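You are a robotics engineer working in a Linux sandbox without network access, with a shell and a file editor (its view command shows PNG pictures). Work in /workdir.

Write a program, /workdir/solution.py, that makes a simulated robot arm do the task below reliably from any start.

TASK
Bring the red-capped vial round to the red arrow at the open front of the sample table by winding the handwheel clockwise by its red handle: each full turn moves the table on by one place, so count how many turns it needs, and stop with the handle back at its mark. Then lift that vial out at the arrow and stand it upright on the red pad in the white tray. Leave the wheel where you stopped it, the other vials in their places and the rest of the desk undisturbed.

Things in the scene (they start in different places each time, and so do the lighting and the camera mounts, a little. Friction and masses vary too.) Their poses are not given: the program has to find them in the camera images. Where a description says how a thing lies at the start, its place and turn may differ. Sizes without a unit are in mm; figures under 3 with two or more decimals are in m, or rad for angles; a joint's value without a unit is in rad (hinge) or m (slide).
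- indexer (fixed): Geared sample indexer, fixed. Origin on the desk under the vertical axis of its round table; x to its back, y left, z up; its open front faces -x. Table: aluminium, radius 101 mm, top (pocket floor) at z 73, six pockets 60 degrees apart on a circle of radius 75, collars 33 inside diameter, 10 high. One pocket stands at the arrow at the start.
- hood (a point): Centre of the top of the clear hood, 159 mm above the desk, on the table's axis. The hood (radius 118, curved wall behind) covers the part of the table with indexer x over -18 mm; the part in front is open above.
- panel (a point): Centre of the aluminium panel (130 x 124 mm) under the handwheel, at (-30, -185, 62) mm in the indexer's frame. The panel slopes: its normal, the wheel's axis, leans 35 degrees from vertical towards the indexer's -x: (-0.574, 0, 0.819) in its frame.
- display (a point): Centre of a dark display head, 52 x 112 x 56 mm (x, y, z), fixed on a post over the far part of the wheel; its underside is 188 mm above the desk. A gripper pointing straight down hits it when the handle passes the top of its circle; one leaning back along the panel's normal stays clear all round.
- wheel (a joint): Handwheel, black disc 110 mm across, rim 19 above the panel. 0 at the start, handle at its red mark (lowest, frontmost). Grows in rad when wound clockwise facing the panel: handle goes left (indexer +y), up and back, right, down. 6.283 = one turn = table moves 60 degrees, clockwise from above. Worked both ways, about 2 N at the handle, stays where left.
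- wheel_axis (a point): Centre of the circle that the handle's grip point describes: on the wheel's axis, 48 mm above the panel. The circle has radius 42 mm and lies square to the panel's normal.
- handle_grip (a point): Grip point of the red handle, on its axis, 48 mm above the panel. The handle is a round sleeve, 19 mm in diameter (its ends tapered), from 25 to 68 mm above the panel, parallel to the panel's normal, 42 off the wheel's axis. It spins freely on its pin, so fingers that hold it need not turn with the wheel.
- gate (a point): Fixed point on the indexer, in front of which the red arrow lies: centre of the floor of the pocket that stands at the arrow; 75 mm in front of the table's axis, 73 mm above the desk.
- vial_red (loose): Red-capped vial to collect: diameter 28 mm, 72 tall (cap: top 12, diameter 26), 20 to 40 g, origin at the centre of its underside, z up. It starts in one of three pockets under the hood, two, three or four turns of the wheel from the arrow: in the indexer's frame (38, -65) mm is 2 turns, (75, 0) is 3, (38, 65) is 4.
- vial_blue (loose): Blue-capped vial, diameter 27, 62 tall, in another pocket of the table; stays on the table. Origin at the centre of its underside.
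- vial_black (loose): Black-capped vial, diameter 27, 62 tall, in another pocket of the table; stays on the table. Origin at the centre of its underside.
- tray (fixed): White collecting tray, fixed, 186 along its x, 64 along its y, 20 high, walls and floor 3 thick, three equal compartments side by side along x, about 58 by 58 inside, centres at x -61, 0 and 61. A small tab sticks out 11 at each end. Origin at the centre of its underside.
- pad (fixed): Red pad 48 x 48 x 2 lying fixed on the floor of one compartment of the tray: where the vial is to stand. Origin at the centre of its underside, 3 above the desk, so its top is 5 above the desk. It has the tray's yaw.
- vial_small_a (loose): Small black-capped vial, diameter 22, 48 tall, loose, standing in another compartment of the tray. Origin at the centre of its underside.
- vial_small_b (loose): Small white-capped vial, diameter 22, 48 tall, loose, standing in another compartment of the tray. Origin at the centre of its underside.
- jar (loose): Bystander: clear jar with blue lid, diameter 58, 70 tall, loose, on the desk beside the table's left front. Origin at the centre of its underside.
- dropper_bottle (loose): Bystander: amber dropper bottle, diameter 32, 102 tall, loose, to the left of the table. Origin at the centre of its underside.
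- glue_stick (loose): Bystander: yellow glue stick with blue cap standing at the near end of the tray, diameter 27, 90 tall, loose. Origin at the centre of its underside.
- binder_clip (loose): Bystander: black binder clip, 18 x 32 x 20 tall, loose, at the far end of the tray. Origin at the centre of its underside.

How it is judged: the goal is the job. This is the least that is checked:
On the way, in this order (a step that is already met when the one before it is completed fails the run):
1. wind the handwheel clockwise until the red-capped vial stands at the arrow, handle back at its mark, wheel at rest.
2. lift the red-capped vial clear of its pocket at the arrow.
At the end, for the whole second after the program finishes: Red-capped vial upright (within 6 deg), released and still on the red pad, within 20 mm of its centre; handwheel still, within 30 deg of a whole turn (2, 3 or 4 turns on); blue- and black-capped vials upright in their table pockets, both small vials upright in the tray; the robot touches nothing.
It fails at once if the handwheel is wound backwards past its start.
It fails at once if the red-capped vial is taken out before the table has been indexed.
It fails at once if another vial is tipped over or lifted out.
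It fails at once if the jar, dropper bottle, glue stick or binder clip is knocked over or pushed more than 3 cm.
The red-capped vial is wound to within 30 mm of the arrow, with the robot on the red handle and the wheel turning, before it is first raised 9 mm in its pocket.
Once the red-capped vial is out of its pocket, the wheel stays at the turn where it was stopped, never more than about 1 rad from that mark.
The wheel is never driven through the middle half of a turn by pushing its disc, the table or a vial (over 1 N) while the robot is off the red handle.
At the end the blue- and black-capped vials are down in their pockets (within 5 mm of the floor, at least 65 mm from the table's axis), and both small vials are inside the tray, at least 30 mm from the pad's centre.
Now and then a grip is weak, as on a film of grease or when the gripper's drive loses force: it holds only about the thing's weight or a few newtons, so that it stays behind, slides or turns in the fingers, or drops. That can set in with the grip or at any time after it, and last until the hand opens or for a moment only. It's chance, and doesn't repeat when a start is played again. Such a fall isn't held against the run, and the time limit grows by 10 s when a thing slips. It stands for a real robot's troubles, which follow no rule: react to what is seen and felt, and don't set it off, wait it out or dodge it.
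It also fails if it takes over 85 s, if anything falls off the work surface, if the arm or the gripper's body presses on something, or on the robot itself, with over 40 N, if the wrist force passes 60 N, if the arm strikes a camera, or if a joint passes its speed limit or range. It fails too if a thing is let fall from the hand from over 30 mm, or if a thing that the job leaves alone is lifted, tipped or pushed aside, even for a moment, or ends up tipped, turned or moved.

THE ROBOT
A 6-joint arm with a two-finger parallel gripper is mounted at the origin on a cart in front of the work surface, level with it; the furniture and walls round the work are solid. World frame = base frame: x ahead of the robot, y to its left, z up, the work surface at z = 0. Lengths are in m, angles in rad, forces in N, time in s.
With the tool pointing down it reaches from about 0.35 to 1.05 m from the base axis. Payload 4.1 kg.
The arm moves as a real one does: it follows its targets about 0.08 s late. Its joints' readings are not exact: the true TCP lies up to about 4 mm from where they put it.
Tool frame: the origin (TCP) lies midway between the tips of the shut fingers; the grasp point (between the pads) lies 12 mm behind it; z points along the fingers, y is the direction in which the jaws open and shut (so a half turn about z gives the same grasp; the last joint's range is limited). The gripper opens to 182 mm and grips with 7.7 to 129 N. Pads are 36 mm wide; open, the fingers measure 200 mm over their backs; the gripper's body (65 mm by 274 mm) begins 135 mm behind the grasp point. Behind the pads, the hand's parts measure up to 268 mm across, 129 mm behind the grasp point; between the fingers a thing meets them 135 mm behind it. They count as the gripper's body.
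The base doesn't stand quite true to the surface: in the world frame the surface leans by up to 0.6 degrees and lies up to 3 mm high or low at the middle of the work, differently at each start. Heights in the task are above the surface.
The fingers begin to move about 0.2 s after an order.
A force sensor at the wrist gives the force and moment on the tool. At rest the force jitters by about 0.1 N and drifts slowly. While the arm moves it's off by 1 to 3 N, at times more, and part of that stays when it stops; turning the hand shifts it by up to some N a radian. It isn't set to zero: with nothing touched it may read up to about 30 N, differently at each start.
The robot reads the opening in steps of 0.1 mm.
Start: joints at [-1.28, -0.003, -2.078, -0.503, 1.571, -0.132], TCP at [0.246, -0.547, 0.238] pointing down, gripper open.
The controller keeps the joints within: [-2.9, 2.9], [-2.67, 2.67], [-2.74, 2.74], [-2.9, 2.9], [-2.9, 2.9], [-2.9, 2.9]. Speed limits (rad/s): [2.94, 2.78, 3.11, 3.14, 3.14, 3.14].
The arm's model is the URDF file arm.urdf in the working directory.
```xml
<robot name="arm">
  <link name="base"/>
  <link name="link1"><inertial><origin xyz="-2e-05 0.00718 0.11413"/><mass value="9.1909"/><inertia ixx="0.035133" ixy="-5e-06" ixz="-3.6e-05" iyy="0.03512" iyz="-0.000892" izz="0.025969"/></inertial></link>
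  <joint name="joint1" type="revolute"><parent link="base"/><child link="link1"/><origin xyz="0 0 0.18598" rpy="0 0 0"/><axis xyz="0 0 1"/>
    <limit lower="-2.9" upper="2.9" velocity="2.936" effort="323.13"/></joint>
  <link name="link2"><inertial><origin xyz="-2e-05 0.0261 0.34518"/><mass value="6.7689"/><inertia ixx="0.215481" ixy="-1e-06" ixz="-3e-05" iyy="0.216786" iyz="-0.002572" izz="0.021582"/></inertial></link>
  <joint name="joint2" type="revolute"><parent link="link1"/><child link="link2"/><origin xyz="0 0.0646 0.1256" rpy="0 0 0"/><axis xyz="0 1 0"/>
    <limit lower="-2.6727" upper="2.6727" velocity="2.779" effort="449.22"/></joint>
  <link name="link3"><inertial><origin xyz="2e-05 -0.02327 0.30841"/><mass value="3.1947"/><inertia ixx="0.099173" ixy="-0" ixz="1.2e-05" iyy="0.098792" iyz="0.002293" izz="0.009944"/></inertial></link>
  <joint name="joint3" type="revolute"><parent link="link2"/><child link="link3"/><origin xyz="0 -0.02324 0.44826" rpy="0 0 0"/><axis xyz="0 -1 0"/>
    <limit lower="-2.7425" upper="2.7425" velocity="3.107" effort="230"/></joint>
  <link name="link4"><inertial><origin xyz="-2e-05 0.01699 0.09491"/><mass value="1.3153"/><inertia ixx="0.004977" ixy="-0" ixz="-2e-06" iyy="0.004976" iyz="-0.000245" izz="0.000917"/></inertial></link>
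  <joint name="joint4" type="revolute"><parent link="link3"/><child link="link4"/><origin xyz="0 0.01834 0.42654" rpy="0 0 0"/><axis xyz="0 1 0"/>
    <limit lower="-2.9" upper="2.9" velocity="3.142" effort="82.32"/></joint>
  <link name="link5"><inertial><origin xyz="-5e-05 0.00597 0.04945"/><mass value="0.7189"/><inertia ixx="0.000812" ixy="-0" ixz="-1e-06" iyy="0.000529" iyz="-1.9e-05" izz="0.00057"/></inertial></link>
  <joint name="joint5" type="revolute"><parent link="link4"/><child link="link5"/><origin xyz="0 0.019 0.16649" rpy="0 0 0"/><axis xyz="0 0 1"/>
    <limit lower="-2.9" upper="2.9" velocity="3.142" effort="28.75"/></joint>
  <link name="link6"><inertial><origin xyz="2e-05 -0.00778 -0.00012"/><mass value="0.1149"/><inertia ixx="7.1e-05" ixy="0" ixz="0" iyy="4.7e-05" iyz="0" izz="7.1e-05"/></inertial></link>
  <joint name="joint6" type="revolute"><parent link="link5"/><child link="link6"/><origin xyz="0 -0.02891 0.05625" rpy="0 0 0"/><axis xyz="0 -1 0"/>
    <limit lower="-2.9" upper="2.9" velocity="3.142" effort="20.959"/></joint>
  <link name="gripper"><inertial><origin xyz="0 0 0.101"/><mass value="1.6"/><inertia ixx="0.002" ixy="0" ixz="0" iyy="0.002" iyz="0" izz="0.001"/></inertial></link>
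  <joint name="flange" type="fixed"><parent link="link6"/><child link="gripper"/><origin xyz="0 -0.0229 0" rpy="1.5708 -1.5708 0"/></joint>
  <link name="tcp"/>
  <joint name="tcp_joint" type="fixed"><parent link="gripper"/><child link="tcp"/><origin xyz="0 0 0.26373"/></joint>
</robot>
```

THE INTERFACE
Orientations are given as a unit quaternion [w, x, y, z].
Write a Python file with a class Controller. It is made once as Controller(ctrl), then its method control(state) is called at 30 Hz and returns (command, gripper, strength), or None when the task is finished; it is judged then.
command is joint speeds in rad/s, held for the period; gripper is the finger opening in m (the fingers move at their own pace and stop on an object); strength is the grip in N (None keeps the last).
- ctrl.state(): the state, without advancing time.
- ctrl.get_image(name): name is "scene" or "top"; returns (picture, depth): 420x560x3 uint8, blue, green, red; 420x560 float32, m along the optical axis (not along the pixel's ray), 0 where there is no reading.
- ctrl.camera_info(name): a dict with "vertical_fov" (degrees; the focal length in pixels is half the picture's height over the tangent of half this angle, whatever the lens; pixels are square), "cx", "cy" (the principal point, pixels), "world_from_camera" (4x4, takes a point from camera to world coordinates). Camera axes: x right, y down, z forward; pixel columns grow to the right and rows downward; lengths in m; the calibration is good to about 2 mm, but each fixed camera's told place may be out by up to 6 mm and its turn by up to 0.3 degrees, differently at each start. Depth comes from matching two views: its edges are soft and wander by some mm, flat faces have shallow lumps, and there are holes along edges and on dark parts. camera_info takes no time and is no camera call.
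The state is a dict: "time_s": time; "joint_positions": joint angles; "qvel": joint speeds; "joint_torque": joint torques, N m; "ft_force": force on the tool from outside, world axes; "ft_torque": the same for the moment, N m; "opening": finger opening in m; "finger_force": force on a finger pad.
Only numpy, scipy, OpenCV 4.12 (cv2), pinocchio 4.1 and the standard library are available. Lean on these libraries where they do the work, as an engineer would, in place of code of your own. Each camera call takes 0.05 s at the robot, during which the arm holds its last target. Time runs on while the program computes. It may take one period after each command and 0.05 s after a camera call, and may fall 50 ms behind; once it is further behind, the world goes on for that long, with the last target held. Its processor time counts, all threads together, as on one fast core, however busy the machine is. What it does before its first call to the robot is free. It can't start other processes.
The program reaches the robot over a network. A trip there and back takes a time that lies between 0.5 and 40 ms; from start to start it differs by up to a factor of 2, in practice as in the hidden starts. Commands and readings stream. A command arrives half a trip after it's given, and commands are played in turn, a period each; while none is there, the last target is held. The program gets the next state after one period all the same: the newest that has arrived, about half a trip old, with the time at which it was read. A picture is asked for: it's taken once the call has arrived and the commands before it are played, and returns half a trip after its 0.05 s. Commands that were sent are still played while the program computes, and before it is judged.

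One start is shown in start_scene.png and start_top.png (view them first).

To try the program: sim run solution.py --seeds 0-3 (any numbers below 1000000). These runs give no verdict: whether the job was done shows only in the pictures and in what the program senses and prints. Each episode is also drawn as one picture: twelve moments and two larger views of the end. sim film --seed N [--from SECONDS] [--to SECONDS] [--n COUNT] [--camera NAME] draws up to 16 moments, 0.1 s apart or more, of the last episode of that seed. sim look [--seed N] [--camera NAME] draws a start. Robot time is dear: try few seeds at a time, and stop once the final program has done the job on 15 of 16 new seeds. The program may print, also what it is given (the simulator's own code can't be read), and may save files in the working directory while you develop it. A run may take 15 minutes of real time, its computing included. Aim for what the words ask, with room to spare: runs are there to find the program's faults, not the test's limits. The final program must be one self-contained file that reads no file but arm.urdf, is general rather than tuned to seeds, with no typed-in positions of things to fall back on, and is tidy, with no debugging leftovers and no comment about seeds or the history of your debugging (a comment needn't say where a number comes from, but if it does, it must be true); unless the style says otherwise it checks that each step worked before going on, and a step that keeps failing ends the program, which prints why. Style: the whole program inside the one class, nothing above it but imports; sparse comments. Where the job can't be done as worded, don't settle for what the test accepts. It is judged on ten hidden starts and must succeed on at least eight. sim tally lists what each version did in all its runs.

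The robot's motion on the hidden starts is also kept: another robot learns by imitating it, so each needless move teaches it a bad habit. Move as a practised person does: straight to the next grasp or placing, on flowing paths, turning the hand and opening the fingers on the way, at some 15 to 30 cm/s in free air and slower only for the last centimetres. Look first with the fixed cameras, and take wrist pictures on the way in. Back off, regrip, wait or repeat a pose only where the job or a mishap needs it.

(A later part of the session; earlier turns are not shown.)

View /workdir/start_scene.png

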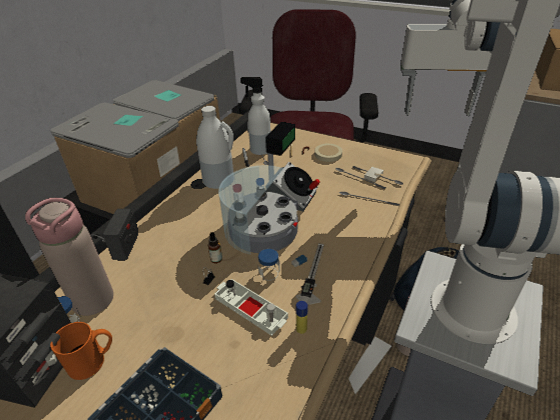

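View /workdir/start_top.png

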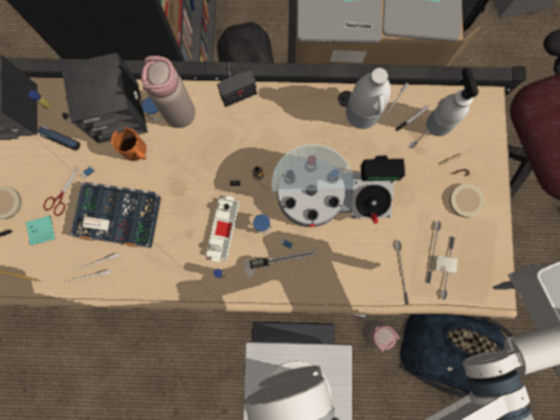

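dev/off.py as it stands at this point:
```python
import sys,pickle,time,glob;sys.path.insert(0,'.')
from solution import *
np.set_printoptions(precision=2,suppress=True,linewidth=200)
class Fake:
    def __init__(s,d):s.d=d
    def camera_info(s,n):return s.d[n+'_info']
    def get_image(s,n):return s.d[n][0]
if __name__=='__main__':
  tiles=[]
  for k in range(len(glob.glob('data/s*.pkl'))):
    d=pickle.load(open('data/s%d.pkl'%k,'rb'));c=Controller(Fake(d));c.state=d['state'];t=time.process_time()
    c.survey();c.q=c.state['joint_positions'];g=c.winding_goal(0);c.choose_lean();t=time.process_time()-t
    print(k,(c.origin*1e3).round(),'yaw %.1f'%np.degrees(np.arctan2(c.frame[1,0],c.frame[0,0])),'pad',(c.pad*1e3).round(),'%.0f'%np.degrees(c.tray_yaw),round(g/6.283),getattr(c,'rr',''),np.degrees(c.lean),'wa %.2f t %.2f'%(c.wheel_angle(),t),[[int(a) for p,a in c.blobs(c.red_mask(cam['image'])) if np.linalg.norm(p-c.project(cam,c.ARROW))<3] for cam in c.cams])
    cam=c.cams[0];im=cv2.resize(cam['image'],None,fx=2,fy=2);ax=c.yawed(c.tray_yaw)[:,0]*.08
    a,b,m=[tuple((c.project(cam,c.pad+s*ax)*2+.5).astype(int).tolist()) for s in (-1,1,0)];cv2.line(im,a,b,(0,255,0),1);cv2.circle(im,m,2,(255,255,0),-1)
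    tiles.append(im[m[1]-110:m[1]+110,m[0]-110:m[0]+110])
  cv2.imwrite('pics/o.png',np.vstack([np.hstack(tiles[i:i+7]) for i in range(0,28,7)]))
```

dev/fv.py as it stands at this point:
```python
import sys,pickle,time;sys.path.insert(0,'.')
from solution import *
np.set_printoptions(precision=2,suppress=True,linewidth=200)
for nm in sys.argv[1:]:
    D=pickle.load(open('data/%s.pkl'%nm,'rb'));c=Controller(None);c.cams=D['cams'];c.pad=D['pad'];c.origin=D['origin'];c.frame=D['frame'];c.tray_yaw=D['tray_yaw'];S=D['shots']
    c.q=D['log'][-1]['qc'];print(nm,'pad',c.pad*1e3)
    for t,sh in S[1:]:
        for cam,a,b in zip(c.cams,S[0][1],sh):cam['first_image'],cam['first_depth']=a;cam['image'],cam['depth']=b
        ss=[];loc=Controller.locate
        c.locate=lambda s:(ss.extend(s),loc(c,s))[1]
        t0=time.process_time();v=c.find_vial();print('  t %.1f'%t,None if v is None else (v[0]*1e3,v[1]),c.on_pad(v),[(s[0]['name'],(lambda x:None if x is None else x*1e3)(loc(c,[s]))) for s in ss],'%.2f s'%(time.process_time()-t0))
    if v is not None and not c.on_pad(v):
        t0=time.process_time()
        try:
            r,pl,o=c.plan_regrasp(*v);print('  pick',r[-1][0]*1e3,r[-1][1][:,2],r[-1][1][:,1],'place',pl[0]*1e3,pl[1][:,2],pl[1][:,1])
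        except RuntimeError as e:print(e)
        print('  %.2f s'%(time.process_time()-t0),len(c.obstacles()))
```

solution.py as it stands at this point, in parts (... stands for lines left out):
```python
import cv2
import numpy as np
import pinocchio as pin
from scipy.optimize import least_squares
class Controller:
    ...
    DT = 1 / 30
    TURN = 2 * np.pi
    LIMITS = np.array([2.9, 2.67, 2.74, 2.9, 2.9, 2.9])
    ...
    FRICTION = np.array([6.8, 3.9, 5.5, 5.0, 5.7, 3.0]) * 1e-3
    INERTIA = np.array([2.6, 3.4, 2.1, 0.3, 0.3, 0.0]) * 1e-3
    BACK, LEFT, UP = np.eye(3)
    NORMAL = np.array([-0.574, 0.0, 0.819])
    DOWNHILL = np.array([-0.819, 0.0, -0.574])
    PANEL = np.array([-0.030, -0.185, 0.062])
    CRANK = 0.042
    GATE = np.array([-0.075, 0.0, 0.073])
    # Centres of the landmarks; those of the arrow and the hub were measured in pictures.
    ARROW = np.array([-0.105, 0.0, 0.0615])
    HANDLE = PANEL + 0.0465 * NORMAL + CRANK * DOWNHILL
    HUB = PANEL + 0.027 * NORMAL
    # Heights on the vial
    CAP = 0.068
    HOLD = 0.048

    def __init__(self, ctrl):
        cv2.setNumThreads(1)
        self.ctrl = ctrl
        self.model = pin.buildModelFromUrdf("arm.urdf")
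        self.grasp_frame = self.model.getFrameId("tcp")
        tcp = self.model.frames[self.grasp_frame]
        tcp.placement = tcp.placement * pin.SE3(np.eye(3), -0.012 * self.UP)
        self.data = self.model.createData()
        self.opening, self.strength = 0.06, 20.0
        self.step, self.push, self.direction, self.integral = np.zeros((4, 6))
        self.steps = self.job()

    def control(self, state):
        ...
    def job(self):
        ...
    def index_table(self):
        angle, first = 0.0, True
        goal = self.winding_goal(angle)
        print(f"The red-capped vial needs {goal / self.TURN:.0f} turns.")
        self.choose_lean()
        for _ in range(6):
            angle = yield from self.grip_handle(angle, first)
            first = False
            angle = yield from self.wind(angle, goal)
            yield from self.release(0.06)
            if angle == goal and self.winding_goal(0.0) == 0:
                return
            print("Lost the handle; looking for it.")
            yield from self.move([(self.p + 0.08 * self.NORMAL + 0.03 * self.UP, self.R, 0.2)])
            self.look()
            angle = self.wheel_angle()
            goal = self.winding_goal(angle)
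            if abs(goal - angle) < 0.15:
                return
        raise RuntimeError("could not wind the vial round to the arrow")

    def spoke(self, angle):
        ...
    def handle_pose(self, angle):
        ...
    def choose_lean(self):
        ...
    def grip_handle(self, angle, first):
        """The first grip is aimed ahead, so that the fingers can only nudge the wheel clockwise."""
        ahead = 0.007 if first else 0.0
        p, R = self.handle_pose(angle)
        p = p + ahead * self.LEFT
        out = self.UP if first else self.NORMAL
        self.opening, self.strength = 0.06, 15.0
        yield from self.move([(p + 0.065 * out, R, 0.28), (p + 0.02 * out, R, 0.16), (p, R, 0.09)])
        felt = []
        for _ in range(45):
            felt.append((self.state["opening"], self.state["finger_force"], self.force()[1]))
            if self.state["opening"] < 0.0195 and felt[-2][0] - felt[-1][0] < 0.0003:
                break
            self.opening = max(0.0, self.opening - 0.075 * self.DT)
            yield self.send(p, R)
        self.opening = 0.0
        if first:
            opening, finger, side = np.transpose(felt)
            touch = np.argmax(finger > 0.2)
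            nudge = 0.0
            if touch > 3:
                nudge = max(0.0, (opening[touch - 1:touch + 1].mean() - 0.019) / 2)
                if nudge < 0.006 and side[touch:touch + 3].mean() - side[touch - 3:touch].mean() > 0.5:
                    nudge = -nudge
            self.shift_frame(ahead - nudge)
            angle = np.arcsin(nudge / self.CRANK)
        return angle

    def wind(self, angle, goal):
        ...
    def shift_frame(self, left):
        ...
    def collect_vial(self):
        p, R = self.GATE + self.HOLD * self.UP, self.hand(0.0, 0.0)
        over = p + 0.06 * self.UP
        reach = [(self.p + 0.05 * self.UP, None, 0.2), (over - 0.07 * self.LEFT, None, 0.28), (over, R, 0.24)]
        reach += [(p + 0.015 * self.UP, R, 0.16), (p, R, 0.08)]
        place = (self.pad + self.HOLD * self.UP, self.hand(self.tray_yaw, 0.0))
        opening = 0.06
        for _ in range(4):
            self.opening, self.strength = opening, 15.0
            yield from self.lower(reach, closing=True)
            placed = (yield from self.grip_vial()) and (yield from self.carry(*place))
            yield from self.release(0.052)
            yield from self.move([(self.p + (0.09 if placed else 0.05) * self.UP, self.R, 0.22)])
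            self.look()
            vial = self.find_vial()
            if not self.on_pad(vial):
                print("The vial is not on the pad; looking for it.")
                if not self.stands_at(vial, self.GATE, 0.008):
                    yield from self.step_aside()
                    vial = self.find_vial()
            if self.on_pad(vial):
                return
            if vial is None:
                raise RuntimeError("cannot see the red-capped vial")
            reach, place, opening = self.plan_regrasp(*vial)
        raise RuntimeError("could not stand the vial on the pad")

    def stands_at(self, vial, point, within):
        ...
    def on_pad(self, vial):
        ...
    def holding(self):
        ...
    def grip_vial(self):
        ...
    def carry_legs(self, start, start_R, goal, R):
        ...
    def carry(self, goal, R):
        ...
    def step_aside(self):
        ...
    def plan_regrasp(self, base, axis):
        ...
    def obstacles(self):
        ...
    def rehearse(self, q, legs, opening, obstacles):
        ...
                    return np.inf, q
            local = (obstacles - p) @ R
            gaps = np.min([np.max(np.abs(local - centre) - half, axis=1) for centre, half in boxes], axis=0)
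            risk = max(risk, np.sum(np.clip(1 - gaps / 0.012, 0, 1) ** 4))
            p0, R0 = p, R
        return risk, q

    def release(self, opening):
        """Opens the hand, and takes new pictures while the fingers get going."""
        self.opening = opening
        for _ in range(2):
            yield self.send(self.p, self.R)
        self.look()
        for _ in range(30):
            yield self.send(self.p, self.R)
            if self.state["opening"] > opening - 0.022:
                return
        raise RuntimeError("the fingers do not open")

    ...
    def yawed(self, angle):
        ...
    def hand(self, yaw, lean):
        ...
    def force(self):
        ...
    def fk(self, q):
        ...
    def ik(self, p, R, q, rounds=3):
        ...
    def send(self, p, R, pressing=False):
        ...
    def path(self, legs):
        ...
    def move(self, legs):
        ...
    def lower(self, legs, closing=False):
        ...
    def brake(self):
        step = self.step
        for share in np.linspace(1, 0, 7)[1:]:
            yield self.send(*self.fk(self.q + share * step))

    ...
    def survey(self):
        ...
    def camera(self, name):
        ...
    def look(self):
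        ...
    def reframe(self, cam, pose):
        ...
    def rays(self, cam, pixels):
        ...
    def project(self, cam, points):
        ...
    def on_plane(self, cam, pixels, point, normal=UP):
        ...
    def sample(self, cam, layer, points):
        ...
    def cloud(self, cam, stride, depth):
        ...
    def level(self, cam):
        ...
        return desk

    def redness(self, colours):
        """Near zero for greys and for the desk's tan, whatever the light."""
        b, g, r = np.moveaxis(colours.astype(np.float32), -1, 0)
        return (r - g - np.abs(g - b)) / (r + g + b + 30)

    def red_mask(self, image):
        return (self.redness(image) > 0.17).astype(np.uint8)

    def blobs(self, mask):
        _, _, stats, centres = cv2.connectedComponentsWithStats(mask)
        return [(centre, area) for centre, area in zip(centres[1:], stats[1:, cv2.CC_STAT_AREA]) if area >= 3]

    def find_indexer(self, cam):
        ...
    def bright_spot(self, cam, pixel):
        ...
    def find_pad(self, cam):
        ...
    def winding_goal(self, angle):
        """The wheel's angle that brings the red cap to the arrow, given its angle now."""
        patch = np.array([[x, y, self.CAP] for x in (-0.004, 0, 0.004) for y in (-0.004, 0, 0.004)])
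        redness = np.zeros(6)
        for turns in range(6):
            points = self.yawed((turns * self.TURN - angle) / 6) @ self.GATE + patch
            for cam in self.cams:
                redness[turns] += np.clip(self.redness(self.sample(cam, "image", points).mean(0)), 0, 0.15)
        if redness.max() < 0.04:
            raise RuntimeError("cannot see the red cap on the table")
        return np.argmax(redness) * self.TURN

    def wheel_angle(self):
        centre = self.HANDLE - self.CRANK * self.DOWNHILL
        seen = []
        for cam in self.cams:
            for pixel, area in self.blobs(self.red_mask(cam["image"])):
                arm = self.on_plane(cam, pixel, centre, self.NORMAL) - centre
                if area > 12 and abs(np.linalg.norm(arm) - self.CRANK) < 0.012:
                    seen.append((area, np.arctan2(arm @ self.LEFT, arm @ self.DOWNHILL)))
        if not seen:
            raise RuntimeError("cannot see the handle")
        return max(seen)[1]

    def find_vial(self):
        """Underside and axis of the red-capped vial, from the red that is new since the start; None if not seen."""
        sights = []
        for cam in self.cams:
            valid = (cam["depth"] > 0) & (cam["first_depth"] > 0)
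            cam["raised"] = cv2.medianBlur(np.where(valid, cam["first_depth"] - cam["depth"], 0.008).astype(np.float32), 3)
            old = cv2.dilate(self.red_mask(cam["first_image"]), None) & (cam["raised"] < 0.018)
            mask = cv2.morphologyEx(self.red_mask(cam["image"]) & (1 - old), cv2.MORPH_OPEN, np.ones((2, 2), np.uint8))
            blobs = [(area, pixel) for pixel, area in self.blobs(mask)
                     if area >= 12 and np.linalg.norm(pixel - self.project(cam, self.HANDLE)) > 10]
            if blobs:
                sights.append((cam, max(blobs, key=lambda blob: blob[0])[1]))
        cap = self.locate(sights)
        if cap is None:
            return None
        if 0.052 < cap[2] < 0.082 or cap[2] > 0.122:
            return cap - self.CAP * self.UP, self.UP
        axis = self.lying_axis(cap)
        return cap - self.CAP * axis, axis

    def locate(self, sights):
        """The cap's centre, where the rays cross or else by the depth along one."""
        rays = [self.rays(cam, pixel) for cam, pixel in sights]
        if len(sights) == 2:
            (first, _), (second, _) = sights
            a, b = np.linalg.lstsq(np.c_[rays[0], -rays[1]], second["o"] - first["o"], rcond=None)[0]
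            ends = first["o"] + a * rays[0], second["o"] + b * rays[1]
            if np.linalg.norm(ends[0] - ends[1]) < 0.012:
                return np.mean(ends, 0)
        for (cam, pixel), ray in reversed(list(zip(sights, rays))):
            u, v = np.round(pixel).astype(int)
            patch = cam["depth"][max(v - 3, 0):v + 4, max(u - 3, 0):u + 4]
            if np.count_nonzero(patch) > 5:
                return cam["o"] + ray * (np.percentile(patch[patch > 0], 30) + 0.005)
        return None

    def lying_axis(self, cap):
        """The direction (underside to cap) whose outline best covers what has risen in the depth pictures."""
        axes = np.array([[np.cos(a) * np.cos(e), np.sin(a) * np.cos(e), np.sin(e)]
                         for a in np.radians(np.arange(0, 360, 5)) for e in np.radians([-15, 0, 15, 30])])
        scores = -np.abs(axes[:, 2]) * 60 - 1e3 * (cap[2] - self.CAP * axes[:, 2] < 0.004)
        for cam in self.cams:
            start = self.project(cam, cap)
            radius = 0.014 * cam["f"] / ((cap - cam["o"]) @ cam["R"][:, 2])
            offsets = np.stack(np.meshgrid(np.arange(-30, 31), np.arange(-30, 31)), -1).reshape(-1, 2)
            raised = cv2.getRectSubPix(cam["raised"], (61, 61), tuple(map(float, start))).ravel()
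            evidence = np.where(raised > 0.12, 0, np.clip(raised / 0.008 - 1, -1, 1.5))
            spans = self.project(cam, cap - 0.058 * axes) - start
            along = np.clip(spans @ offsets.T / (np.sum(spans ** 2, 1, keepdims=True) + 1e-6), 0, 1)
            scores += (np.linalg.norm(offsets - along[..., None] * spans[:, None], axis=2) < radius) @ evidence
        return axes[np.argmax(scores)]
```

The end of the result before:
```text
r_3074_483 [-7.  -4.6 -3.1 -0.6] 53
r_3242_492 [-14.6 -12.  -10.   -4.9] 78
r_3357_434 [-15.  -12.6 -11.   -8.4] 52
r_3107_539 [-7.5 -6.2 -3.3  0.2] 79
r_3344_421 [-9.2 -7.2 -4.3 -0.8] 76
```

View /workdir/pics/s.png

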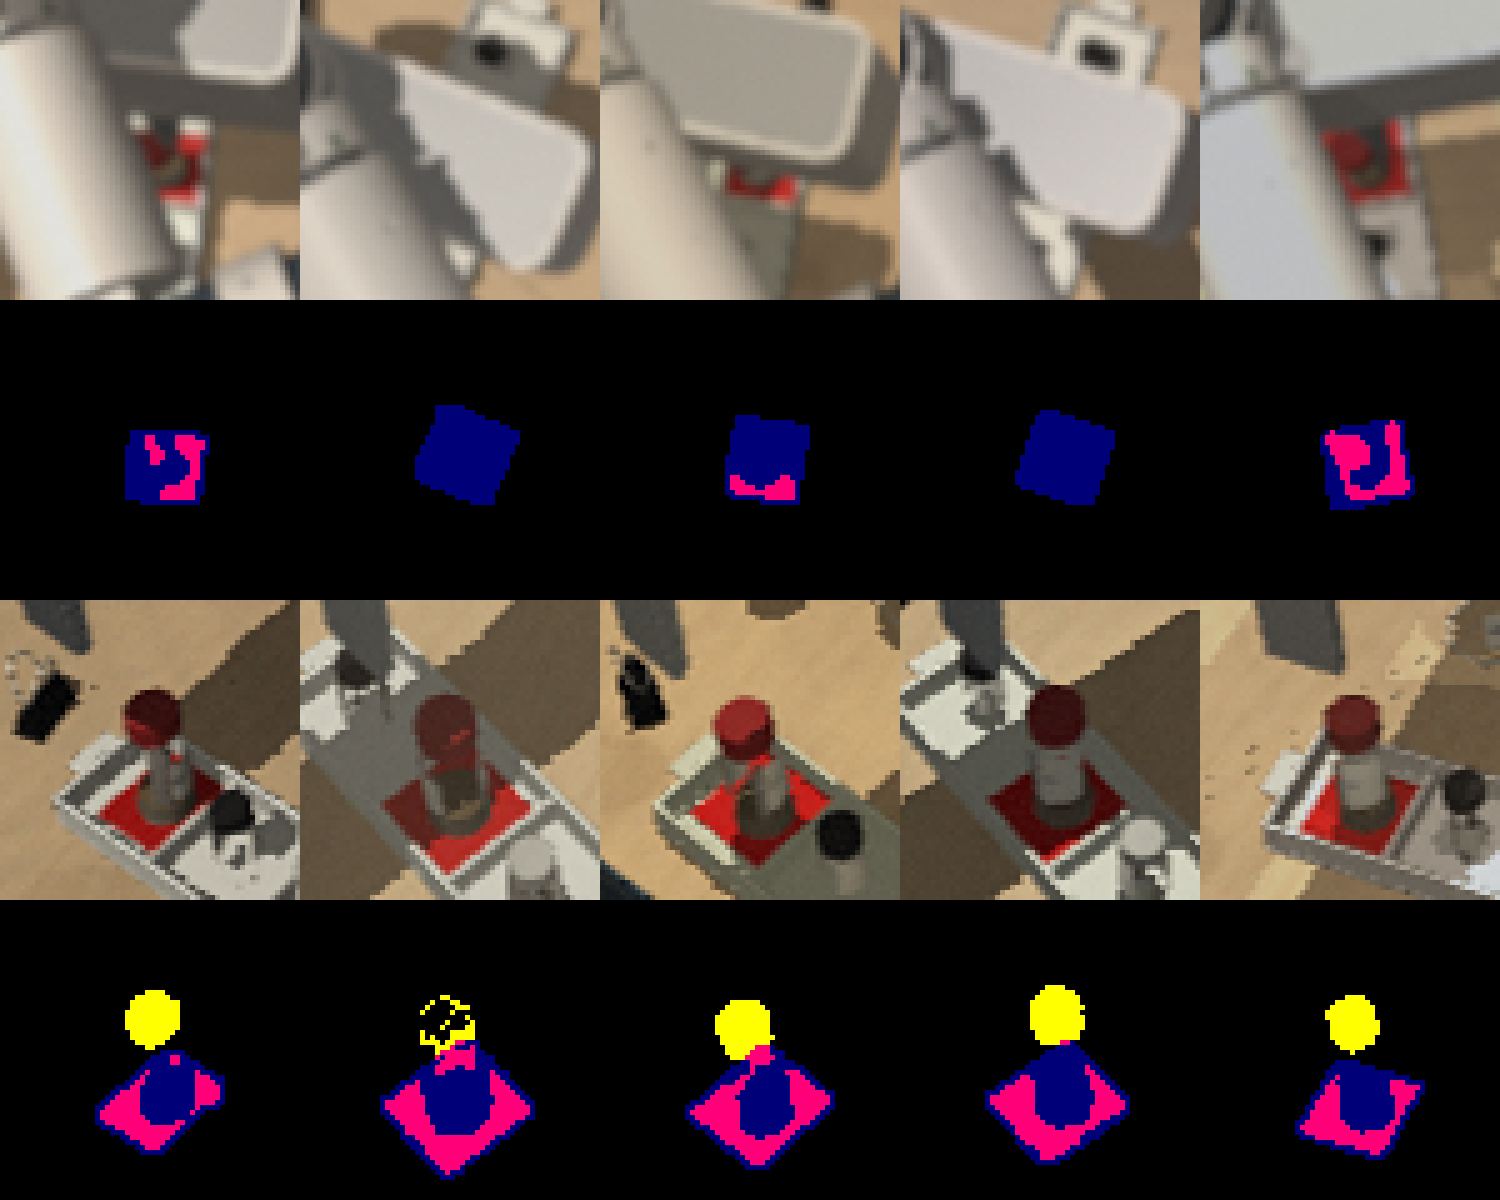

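```bash
cd /workdir; python3 - <<'E'
s=open('solution.py').read()
a=s.index('    def find_vial(self');b=s.index('    def lying_axis(self')
s=s[:a]+'''    def find_vial(self):
        """Underside and axis of the red-capped vial; None if its cap is not seen."""
        top, scene = (self.cap_sights(cam) for cam in self.cams)
        crossings = []
        for a in top:
            for b in scene:
                origins = np.array([cam["o"] for cam in self.cams])
                rays = np.array([a, b]) - origins
                ends = origins + rays * np.linalg.lstsq(rays.T * [1, -1], origins[1] - origins[0], rcond=None)[0][:, None]
                if np.linalg.norm(ends[0] - ends[1]) < 0.012 and np.linalg.norm(a - b) < 0.04:
                    crossings.append(ends.mean(0))
        cap = next(iter(crossings + scene + top), None)
        if cap is None:
            return None
        if 0.049 < cap[2] < 0.08 or cap[2] > 0.12:
            return cap - self.CAP * self.UP, self.UP
        axis = self.lying_axis(cap)
        return cap - self.CAP * axis, axis

    def cap_sights(self, cam):
        """Red spots over the desk, largest first, that are new since the start or else have risen from the pad."""
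        valid = (cam["depth"] > 0) & (cam["first_depth"] > 0)
        cam["raised"] = cv2.medianBlur(np.where(valid, cam["first_depth"] - cam["depth"], 0.008).astype(np.float32), 3)
        red = self.red_mask(cam["image"], 0.11)
        was_red = cv2.dilate(self.red_mask(cam["first_image"], 0.09), None)
        for mask in (red & (1 - was_red), red & was_red & (cam["raised"] > 0.015)):
            sights = []
            for pixel, area in sorted(self.blobs(cv2.medianBlur(mask, 3)), key=lambda blob: -blob[1]):
                u, v = np.round(pixel).astype(int)
                depths = cam["depth"][max(v - 3, 0):v + 4, max(u - 3, 0):u + 4]
                if area >= 15 and depths.any():
                    point = cam["o"] + self.rays(cam, pixel) * (np.percentile(depths[depths > 0], 25) + 0.006)
                    if np.all(np.abs(point - [-0.05, 0.2, 0.07]) < [0.45, 0.55, 0.1]) and np.linalg.norm(point - self.HANDLE) > 0.04:
                        sights.append(point)
            if sights:
                break
        return sights

'''+s[b:]
s=s.replace('''    def red_mask(self, image):
        return (self.redness(image) > 0.17)''','''    def red_mask(self, image, least=0.17):
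        return (self.redness(image) > least)''')
s=s.replace("CAP = 0.068","CAP = 0.064")
s=s.replace('''            offsets = np.stack(np.meshgrid(np.arange(-30, 31), np.arange(-30, 31)), -1).reshape(-1, 2)
            raised = cv2.getRectSubPix(cam["raised"], (61, 61), tuple(map(float, start))).ravel()
''','''            raised = cv2.blur(cv2.getRectSubPix(cam["raised"], (62, 62), tuple(map(float, start))), (2, 2))[1::2, 1::2].ravel()
''')
s=s.replace('''        scores = -np.abs(axes[:, 2]) * 60 -''','''        offsets = np.stack(np.meshgrid(np.arange(-30, 31, 2), np.arange(-30, 31, 2)), -1).reshape(-1, 2)
        scores = -10 * np.abs(axes[:, 2]) -''')
s=s.replace("np.radians([-15, 0, 15, 30])","np.radians([-15, 0, 10, 20, 30])")
s=s.replace("(cap[2] - self.CAP * axes[:, 2] < 0.004)","(cap[2] - self.CAP * axes[:, 2] < 0.002)")
s=s.replace('''            for pixel, area in self.blobs(self.red_mask(cam["image"])):
                arm''','''            for pixel, area in self.blobs(self.red_mask(cam["image"], 0.13)):
                arm''')
s=s.replace("for x in (-0.004, 0, 0.004) for y in (-0.004, 0, 0.004)])","for x in (-0.004, 0, 0.004) for y in (-0.004, 0, 0.004)])")
open('solution.py','w').write(s)
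s=open('dev/fv.py').read()
s=s.replace("        ss=[];loc=Controller.locate\n        c.locate=lambda s:(ss.extend(s),loc(c,s))[1]\n","").replace("[(s[0]['name'],(lambda x:None if x is None else x*1e3)(loc(c,[s]))) for s in ss]","[np.round(np.array(c.cap_sights(k))*1e3).tolist() for k in c.cams]")
open('dev/fv.py','w').write(s)
E
python3 dev/fv.py r_3357_403 r_3344_420 r_3230_504 r_3074_483 r_3242_492 r_3357_434 r_3107_539 r_3344_421; python3 dev/off.py | cut -c1-75 | awk '{printf "%s | ", $0; if(NR%2==0)print ""}'
```

```text
r_3357_403 pad [-23.06 295.5    5.  ]
  t 8.2 (array([-73.52,   2.42,  75.13]), array([0., 0., 1.])) False [[[-73.0, 2.0, 131.0]], [[-72.0, 0.0, 137.0]]] 0.04 s
  t 12.4 (array([-83.88,  32.2 ,  73.52]), array([0., 0., 1.])) False [[], [[-84.0, 32.0, 138.0]]] 0.04 s
  t 13.8 (array([-85.15,  31.15,  74.47]), array([0., 0., 1.])) False [[[-85.0, 31.0, 134.0]], [[-85.0, 32.0, 139.0]]] 0.04 s
  t 13.8 (array([-84.98,  31.27,  74.57]), array([0., 0., 1.])) False [[[-85.0, 31.0, 136.0]], [[-84.0, 30.0, 138.0]]] 0.04 s
  pick [-84.98  31.27 122.57] [ 0.  0. -1.] [ 0. -1.  0.] place [-23.06 295.5   53.  ] [ 0.  0. -1.] [ 0. -1.  0.]
  0.23 s 14270
r_3344_420 pad [-73.71 279.4    5.  ]
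  t 7.9 (array([-73.77,  -2.39,  73.94]), array([0., 0., 1.])) False [[[-73.0, -3.0, 128.0]], [[-72.0, -4.0, 136.0]]] 0.03 s
  t 12.5 (array([-91.49, 172.46,  21.91]), array([-0.34,  0.93,  0.17])) False [[], [[-113.0, 232.0, 33.0]]] 0.11 s
  t 14.3 (array([-88.64, 169.99,  17.78]), array([-0.34,  0.93,  0.17])) False [[[-109.0, 231.0, 22.0]], [[-112.0, 231.0, 32.0]]] 0.08 s
  t 14.3 (array([-88.73, 169.96,  17.45]), array([-0.34,  0.93,  0.17])) False [[[-109.0, 231.0, 19.0]], [[-112.0, 230.0, 31.0]]] 0.08 s
  pick [-102.88  208.83   34.95] [ 0.24 -0.66 -0.71] [-0.94 -0.34  0.  ] place [-70.27 269.95  48.77] [-0.2   0.54 -0.82] [-0.94 -0.34  0.  ]
  0.23 s 15679
r_3230_504 pad [-180.28  341.49    5.  ]
  t 9.7 (array([-77.94,   1.85,  75.1 ]), array([0., 0., 1.])) False [[[-76.0, 1.0, 126.0]], [[-73.0, -4.0, 134.0]]] 0.03 s
  t 14.8 (array([-164.17,  282.54,    1.74]), array([0., 0., 1.])) False [[[-164.0, 283.0, 64.0]], [[-163.0, 282.0, 64.0]]] 0.03 s
  t 17.1 (array([-164.53,  282.45,    1.8 ]), array([0., 0., 1.])) False [[[-164.0, 283.0, 61.0]], [[-162.0, 281.0, 63.0]]] 0.03 s
  t 17.1 (array([-164.42,  282.53,    1.72]), array([0., 0., 1.])) False [[[-164.0, 284.0, 55.0]], [[-161.0, 280.0, 61.0]]] 0.03 s
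  pick [-164.42  282.53   49.72] [ 0.  0. -1.] [ 0. -1.  0.] place [-180.28  341.49   53.  ] [ 0.  0. -1.] [ 0. -1.  0.]
  0.18 s 15958
r_3074_483 pad [-46.93 387.53   5.  ]
  t 9.5 (array([-76.97,  -3.33,  73.94]), array([0., 0., 1.])) False [[[-76.0, -4.0, 130.0]], [[-75.0, -4.0, 137.0]]] 0.04 s
  t 15.3 (array([-51.3 , 382.4 ,   6.91]), array([0., 0., 1.])) True [[], [[-51.0, 382.0, 71.0]]] 0.03 s
  t 16.4 (array([-48.57, 383.88,   2.83]), array([0., 0., 1.])) True [[], [[-49.0, 384.0, 67.0]]] 0.04 s
r_3242_492 pad [-300.84  415.39    5.  ]
  t 9.4 (array([-76.37,   1.37,  74.3 ]), array([0., 0., 1.])) False [[[-76.0, 1.0, 133.0]], [[-72.0, -4.0, 134.0]]] 0.04 s
  t 15.6 (array([-306.66,  418.51,   13.94]), array([0., 0., 1.])) True [[], [[-307.0, 419.0, 78.0]]] 0.05 s
  t 16.7 (array([-301.79,  419.57,    7.45]), array([0., 0., 1.])) True [[], [[-302.0, 420.0, 71.0]]] 0.05 s
r_3357_434 pad [-23.06 295.5    5.  ]
  t 8.1 (array([-73.66,   3.47,  75.29]), array([0., 0., 1.])) False [[[-73.0, 3.0, 129.0]], [[-72.0, 2.0, 138.0]]] 0.04 s
  t 13.7 (array([-28.83, 302.61,  15.1 ]), array([0., 0., 1.])) True [[], [[-29.0, 303.0, 79.0]]] 0.03 s
  t 14.8 (array([-23.81, 299.98,   7.26]), array([0., 0., 1.])) True [[], [[-24.0, 300.0, 71.0]]] 0.03 s
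r_3107_539 pad [-184.37  256.53    5.  ]
  t 11.8 (array([-74.1 ,  -0.07,  74.52]), array([0., 0., 1.])) False [[[-72.0, 0.0, 124.0]], [[-74.0, 0.0, 139.0]]] 0.04 s
  t 17.2 (array([-188.35,  257.83,   12.16]), array([0., 0., 1.])) True [[], [[-188.0, 258.0, 76.0]]] 0.03 s
  t 18.3 (array([-185.06,  254.18,    6.13]), array([0., 0., 1.])) True [[], [[-185.0, 254.0, 70.0]]] 0.03 s
r_3344_421 pad [-73.71 279.4    5.  ]
  t 7.9 (array([-73.82,  -3.06,  73.57]), array([0., 0., 1.])) False [[[-73.0, -3.0, 127.0]], [[-72.0, -5.0, 136.0]]] 0.03 s
  t 13.3 None False [[], []] 0.04 s
  t 14.4 (array([-75.98, 278.75,   4.57]), array([0., 0., 1.])) True [[[-85.0, 257.0, 149.0]], [[-76.0, 279.0, 69.0]]] 0.04 s
0 [ 625. -112.    0.] yaw -10.8 pad [-301.  415.    5.] -11 3  [24. 24.] wa | 1 [621.  92.  -2.] yaw 10.8 pad [-23. 295.   5.] -25 2  [24. 24.] wa -0.03  | 
2 [616. -53.  -0.] yaw -8.7 pad [-47. 388.   5.] -0 3  [24. 24.] wa 0.00 t  | 3 [615.  51.   2.] yaw -6.4 pad [-184.  257.    5.] -13 4  [24. 15.] wa 0.0 | 
4 [576.  38.   1.] yaw -9.1 pad [-74. 279.   5.] 18 2  [20.  6.] wa -0.01 t | 5 [633. -13.  -1.] yaw -4.3 pad [-254.  304.    5.] 7 3  [24. 24.] wa 0.03  | 
6 [617.  31.   0.] yaw -2.2 pad [-166.  315.    5.] 6 3  [24. 24.] wa -0.03 | 7 [572.  85.   1.] yaw 3.0 pad [-73. 294.   5.] -2 3  [23. 12.] wa -0.01 t  | 
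8 [595.  56.  -1.] yaw -10.1 pad [-222.  253.    5.] -4 4  [21.5  9. ] wa - | 9 [615. -21.   1.] yaw -7.6 pad [-180.  342.    5.] 24 3  [24. 21.] wa 0.00 | 
10 [646. -24.  -0.] yaw 7.0 pad [-31. 355.   5.] -19 2  [24. 24.] wa 0.01 t | 11 [590. -96.   0.] yaw 6.9 pad [-79. 387.   5.] 11 3  [24. 24.] wa 0.01 t  | 
12 [630.  34.   1.] yaw -7.2 pad [-286.  228.    5.] 13 2  [24. 21.] wa 0.0 | 13 [581. -89.   1.] yaw -0.1 pad [-54. 313.   5.] 1 2  [24. 24.] wa 0.02 t  | 
14 [634. -38.   1.] yaw -5.1 pad [-201.  329.    5.] 14 2  [24. 24.] wa 0.0 | 15 [562. -18.  -2.] yaw -10.0 pad [-132.  257.    5.] 28 3  [20.  6.] wa -0 | 
16 [641. -19.   1.] yaw -2.2 pad [-117.  271.    5.] -13 4  [24. 24.] wa 0. | 17 [603.  20.  -1.] yaw -2.9 pad [-111.  324.    5.] 24 2  [24. 18.] wa -0. | 
18 [630.   5.   1.] yaw -9.1 pad [-65. 314.   5.] -9 4  [24. 21.] wa -0.01  | 19 [629. -86.   1.] yaw -9.4 pad [-172.  285.    5.] -11 2  [24. 24.] wa -0 | 
20 [ 585. -154.    1.] yaw 0.4 pad [-166.  449.    5.] -1 3  [24. 24.] wa - | 21 [561.  38.   2.] yaw -8.8 pad [-38. 338.   5.] 8 4  [18.5  3. ] wa 0.02  | 
22 [610. -74.  -1.] yaw 3.7 pad [-108.  335.    5.] -20 3  [24. 24.] wa 0.0 | 23 [ 617. -138.    1.] yaw -8.5 pad [-156.  416.    5.] -11 4  [24. 24.] wa | 
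24 [528.  -2.   1.] yaw 0.6 pad [ 90. 304.   5.] 9 2  [20.  6.] wa 0.02 t 0 | 25 [606.   7.  -1.] yaw -2.5 pad [ 12. 300.   5.] -4 3  [24. 24.] wa 0.01 t | 
26 [581.  30.  -2.] yaw 5.2 pad [-111.  291.    5.] 13 4  [24. 21.] wa 0.02 | 27 [641.  -0.   0.] yaw -3.3 pad [-219.  344.    5.] 10 2  [24. 24.] wa -0. |
```

```bash
cd /workdir; python3 - <<'E'
s=open('solution.py').read()
a=s.index('    def release(self');b=s.index('    # Motion')
s=s[:a]+'''    def release(self, opening, looking=False):
        """Opens the hand; pictures are taken while the fingers get going."""
        self.opening = opening
        for count in range(30):
            yield self.send(self.p, self.R)
            if looking and count == 1:
                self.look()
            if count > 1 and self.state["opening"] > opening - 0.02:
                return
        raise RuntimeError("the fingers do not open")

'''+s[b:]
s=s.replace('''            yield from self.release(0.06)
            if angle''','''            yield from self.release(0.06, looking=True)
            if angle''')
s=s.replace('''        step = self.step
        for share in np.linspace(1, 0, 7)[1:]:
            yield self.send(*self.fk(self.q + share * step))
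''','''        """Stops sideways over a few periods, and downwards at once."""
        step = self.step
        for share in (0.8, 0.6, 0.4, 0.2):
            p, R = self.fk(self.q + share * step)
            yield self.send(np.r_[p[:2], max(p[2], self.p[2])], R)
''')
s=s.replace('''        self.opening, self.strength = 0.06, 15.0
        yield from self.move([(p + 0.065 * out, R, 0.28), (p + 0.02 * out, R, 0.16), (p, R, 0.09)])
''','''        self.opening = 0.064
        poses = self.path([(p + 0.065 * out, R, 0.28), (p + 0.02 * out, R, 0.16), (p, R, 0.09)])
        for pose in poses[:-4]:
            yield self.send(*pose)
''')
s=s.replace("self.opening, self.strength = 0.06, 20.0\n","self.opening = 0.064\n").replace("self.opening, self.strength = opening, 15.0","self.opening = opening").replace("self.strength","self.GRIP")
s=s.replace("    HOLD = 0.048\n","    HOLD = 0.048\n    GRIP = 15.0\n")
s=s.replace("0.075 * self.DT","0.085 * self.DT")
s=s.replace("ahead = 0.007","ahead = 0.006")
open('solution.py','w').write(s)
E
python3 - <<'E'
import pickle,glob,numpy as np
for f in glob.glob('/workdir/data/r_*.pkl'):
    L=pickle.load(open(f,'rb'))['log'];z=np.array([s['f'][2] for s in L]);t=[s['tag'] for s in L]
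    r=np.array([z[i]-np.median(z[i-13:i-1]) if all(x.startswith('move') or (x=='carry' and L[i]['p'][2]>.062) for x in t[i-13:i+1]) else 0 for i in range(14,len(z))])
    print(f[14:],r.max().round(1),np.minimum(r[1:],r[:-1]).max().round(1))
E
cat > dev/drop_tail.py <<'E'

Logged = Controller
class Controller(Logged):
    dropped=False
    def carry(self, *a):
        import os
        k = round(self.ctrl.camera_info('top')['world_from_camera'][0][3]*1e4)
        at = eval(open('/workdir/dev/drops.txt').read()).get(k, 30)
        n=0; g=super().carry(*a)
        while True:
            try: c=next(g)
            except StopIteration as e:
                self.dropped=True
                return e.value
            n+=1
            if not self.dropped and at<n<=at+5: c=(c[0],0.036,c[2])
            yield c
    def holding(self):
        return super().holding() or (not self.dropped and 0.03<self.state['opening']<0.04)
    def plan_regrasp(self,b,a):
        print('  vial',(b*1e3).round(),a.round(2)); r=super().plan_regrasp(b,a); print('  pick z',r[0][-1][1][:,2].round(2),'place z',r[1][1][:,2].round(2)); return r
E
echo "{3357:14,3344:28,3230:38}" > dev/drops.txt
cat solution.py dev/wrap_tail.py dev/drop_tail.py > dev/w.py; sim run dev/w.py --seeds 1,4,10 | tee /tmp/o
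```

```text
r_3344_421.pkl 3.4 2.5
r_3344_834.pkl 3.3 3.1
r_3107_539.pkl 3.3 3.1
r_3242_492.pkl 2.8 2.0
r_3344_420.pkl 2.9 2.5
r_3074_483.pkl 5.6 2.6
r_3357_434.pkl 4.3 2.9
r_3357_403.pkl 4.4 2.9
r_3230_504.pkl 4.1 2.7
seed 1: ran (15.89 s, 0.07 s of it while the program computed)
  peaks (forces smoothed over 0.04 s; joint_speed as a share of its limit): {'wrist_N': 22.95, 'joint_speed': 0.44}
  printed:
    The red-capped vial needs 2 turns.
      shift -7.3 at 3.7
      shift -0.3 at 7.9
    The vial slipped from the fingers.
    The vial is not on the pad; looking for it.
      vial [-128.  170.   19.] [ 0.09 -1.    0.  ]
    Stopped: no clear way to pick the vial up where it fell
      log r_3357_420 origin [622.  85.  -2.] lean [24. 24.] pad [-23. 295.   5.]
seed 4: ran (25.18 s, 0.13 s of it while the program computed)
  peaks (forces smoothed over 0.04 s; joint_speed as a share of its limit): {'wrist_N': 17.24, 'joint_speed': 0.59}
  printed:
    The red-capped vial needs 2 turns.
      shift -3.4 at 3.4
      shift -0.9 at 7.6
    The vial slipped from the fingers.
    The vial is not on the pad; looking for it.
      vial [-100.  160.   18.] [-0.42  0.91  0.  ]
      pick z [ 0.3  -0.64 -0.71] place z [ 0.41  0.58 -0.71]
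    Done: the red-capped vial stands on the pad.
      log r_3344_692 origin [576.  33.   1.] lean [20.  6.] pad [-74. 279.   5.]
seed 10: ran (26.22 s, 0.07 s of it while the program computed)
  peaks (forces smoothed over 0.04 s; joint_speed as a share of its limit): {'wrist_N': 29.5, 'joint_speed': 0.48}
  printed:
    The red-capped vial needs 3 turns.
      shift -7.3 at 3.3
      shift -0.6 at 9.5
    The vial slipped from the fingers.
    The vial is not on the pad; looking for it.
      vial [-146.  236.    2.] [0. 0. 1.]
      pick z [ 0.  0. -1.] place z [ 0.  0. -1.]
    Done: the red-capped vial stands on the pad.
      log r_3230_726 origin [614. -29.   1.] lean [24. 21.] pad [-180.  341.    5.]
seed 1 drawn, picture: /workdir/pics/film_41_1.png
seed 4 drawn, picture: /workdir/pics/film_41_4.png
seed 10 drawn, picture: /workdir/pics/film_41_10.png
3 run
```

View /workdir/pics/film_41_4.png

View /workdir/pics/film_41_1.png

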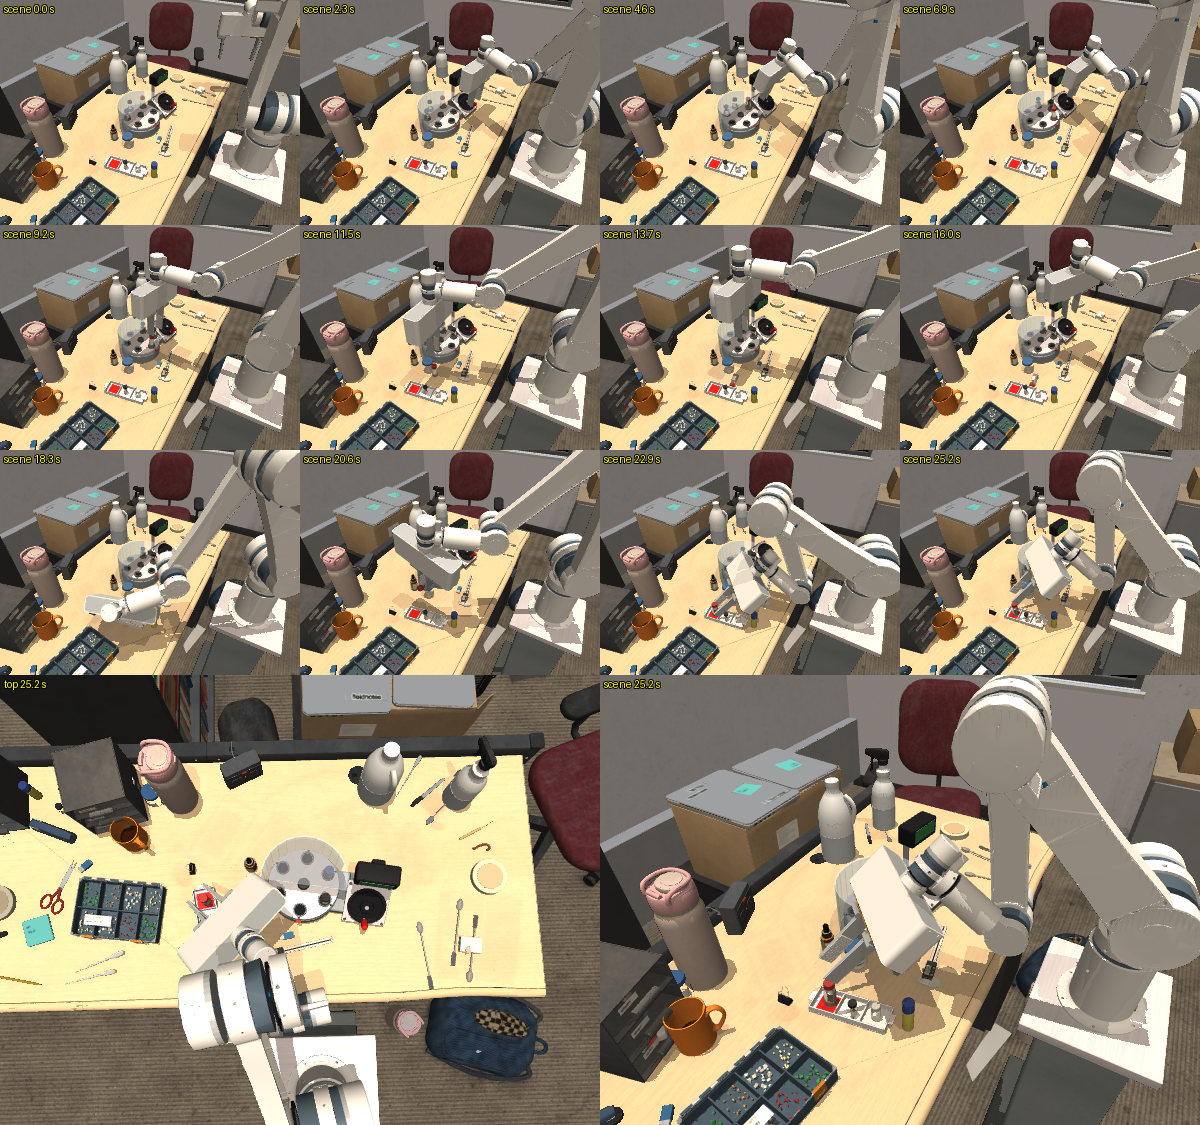

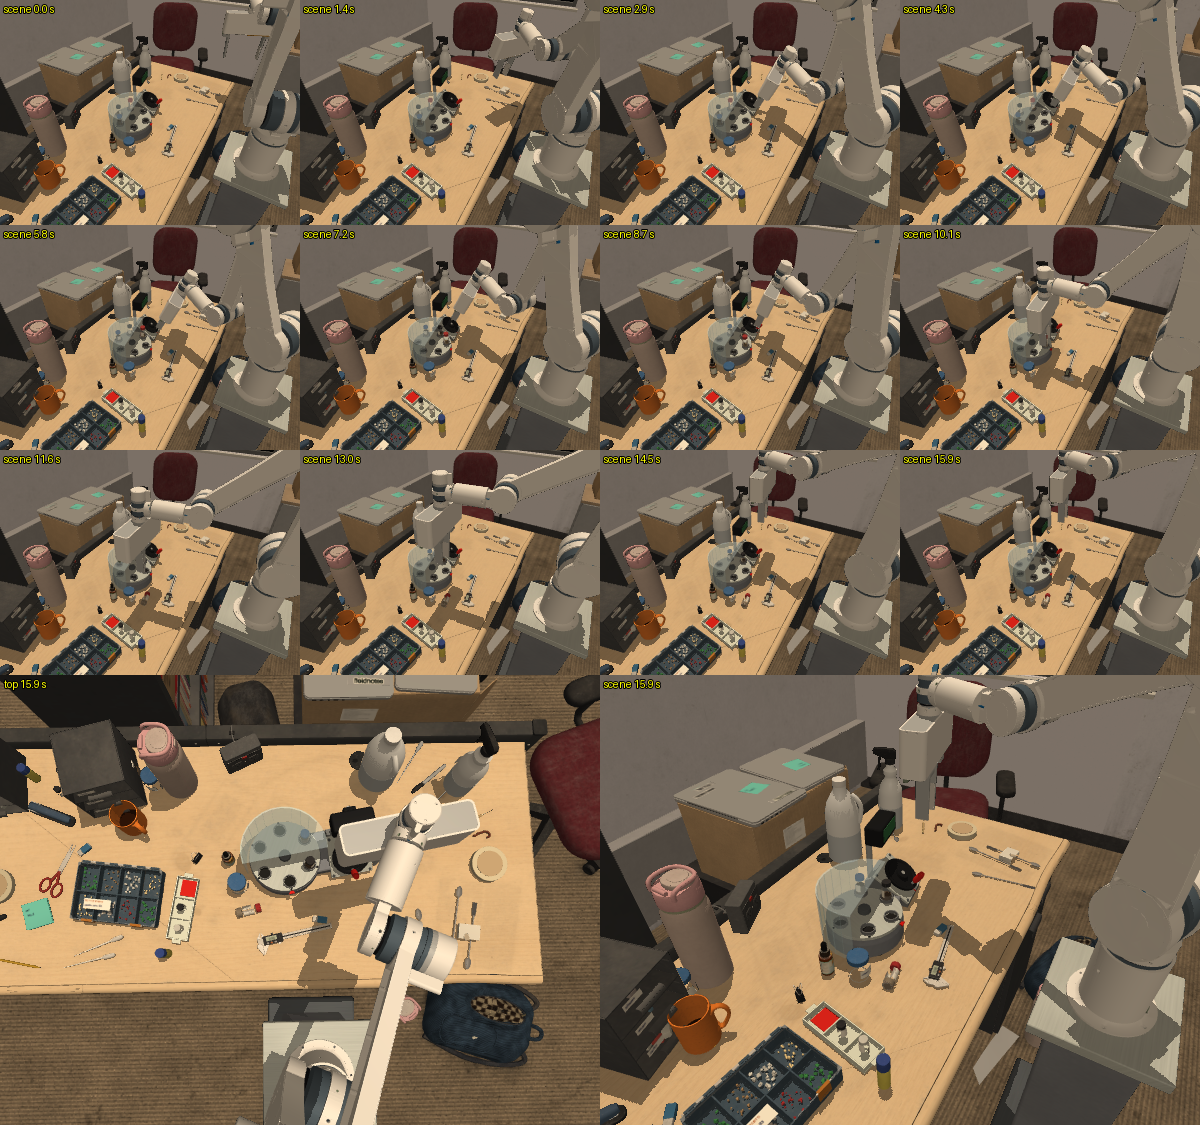

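```bash
cd /workdir; cat > dev/dbg.py <<'E'
import sys;sys.path.insert(0,'.')
import solution,numpy as np
o=solution.Controller.rehearse
def r(s,q,legs,op,ob):
    x=o(s,q,legs,op,ob);print('    n',len(legs),'z',legs[-1][1][:,2].round(2),'y',legs[-1][1][:,1].round(1),'risk %.1f'%x[0],x[1].round(2));return x
solution.Controller.rehearse=r
exec(open('dev/fv.py').read())
E
python3 dev/dbg.py r_3357_420
```

```text
r_3357_420 pad [-23.06 295.5    5.  ]
  t 7.9 (array([-73.68,   2.72,  75.15]), array([0., 0., 1.])) False [[[-74.0, 2.0, 133.0]], [[-72.0, 2.0, 138.0]]] 0.03 s
  t 12.5 (array([-128.68,  169.75,   18.22]), array([ 0.09, -1.  ,  0.  ])) False [[], [[-123.0, 106.0, 18.0]]] 0.07 s
  t 14.3 (array([-128.46,  169.64,   18.8 ]), array([ 0.09, -1.  ,  0.  ])) False [[[-122.0, 106.0, 7.0]], [[-122.0, 104.0, 16.0]]] 0.05 s
  t 14.3 (array([-128.46,  169.64,   18.8 ]), array([ 0.09, -1.  ,  0.  ])) False [[[-122.0, 106.0, 10.0]], [[-122.0, 104.0, 17.0]]] 0.05 s
    n 4 z [-0.06  0.7  -0.71] y [1.  0.1 0. ] risk 210.9 [-0.19  0.38 -2.37 -0.75  2.26 -2.18]
    n 4 z [-0.06  0.7  -0.71] y [-1.  -0.1 -0. ] risk 210.9 [-0.19  0.38 -2.37 -0.75  2.26  0.96]
    n 4 z [-0.06  0.7  -0.71] y [1.  0.1 0. ] risk 206.6 [-0.17  0.38 -2.38 -0.77  2.26 -2.17]
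    n 4 z [-0.06  0.7  -0.71] y [-1.  -0.1 -0. ] risk 206.6 [-0.17  0.38 -2.38 -0.77  2.26  0.97]
    n 4 z [-0.05  0.57 -0.82] y [1.  0.1 0. ] risk 176.7 [-0.12  0.35 -2.43 -0.93  2.13 -2.04]
    n 4 z [-0.05  0.57 -0.82] y [-1.  -0.1 -0. ] risk 176.7 [-0.12  0.35 -2.43 -0.93  2.13  1.1 ]
    n 4 z [-0.05  0.57 -0.82] y [1.  0.1 0. ] risk 171.0 [-0.1   0.35 -2.43 -0.95  2.14 -2.02]
    n 4 z [-0.05  0.57 -0.82] y [-1.  -0.1 -0. ] risk 171.0 [-0.1   0.35 -2.43 -0.95  2.14  1.12]
    n 4 z [-0.04  0.42 -0.91] y [1.  0.1 0. ] risk 121.9 [-0.03  0.33 -2.46 -1.08  1.99 -1.91]
    n 4 z [-0.04  0.42 -0.91] y [-1.  -0.1 -0. ] risk 121.9 [-0.03  0.33 -2.46 -1.08  1.99  1.23]
    n 4 z [-0.04  0.42 -0.91] y [1.  0.1 0. ] risk 112.1 [-0.02  0.34 -2.47 -1.09  1.99 -1.89]
    n 4 z [-0.04  0.42 -0.91] y [-1.  -0.1 -0. ] risk 112.1 [-0.02  0.34 -2.47 -1.09  1.99  1.25]
no clear way to pick the vial up where it fell
  0.11 s 14285
```

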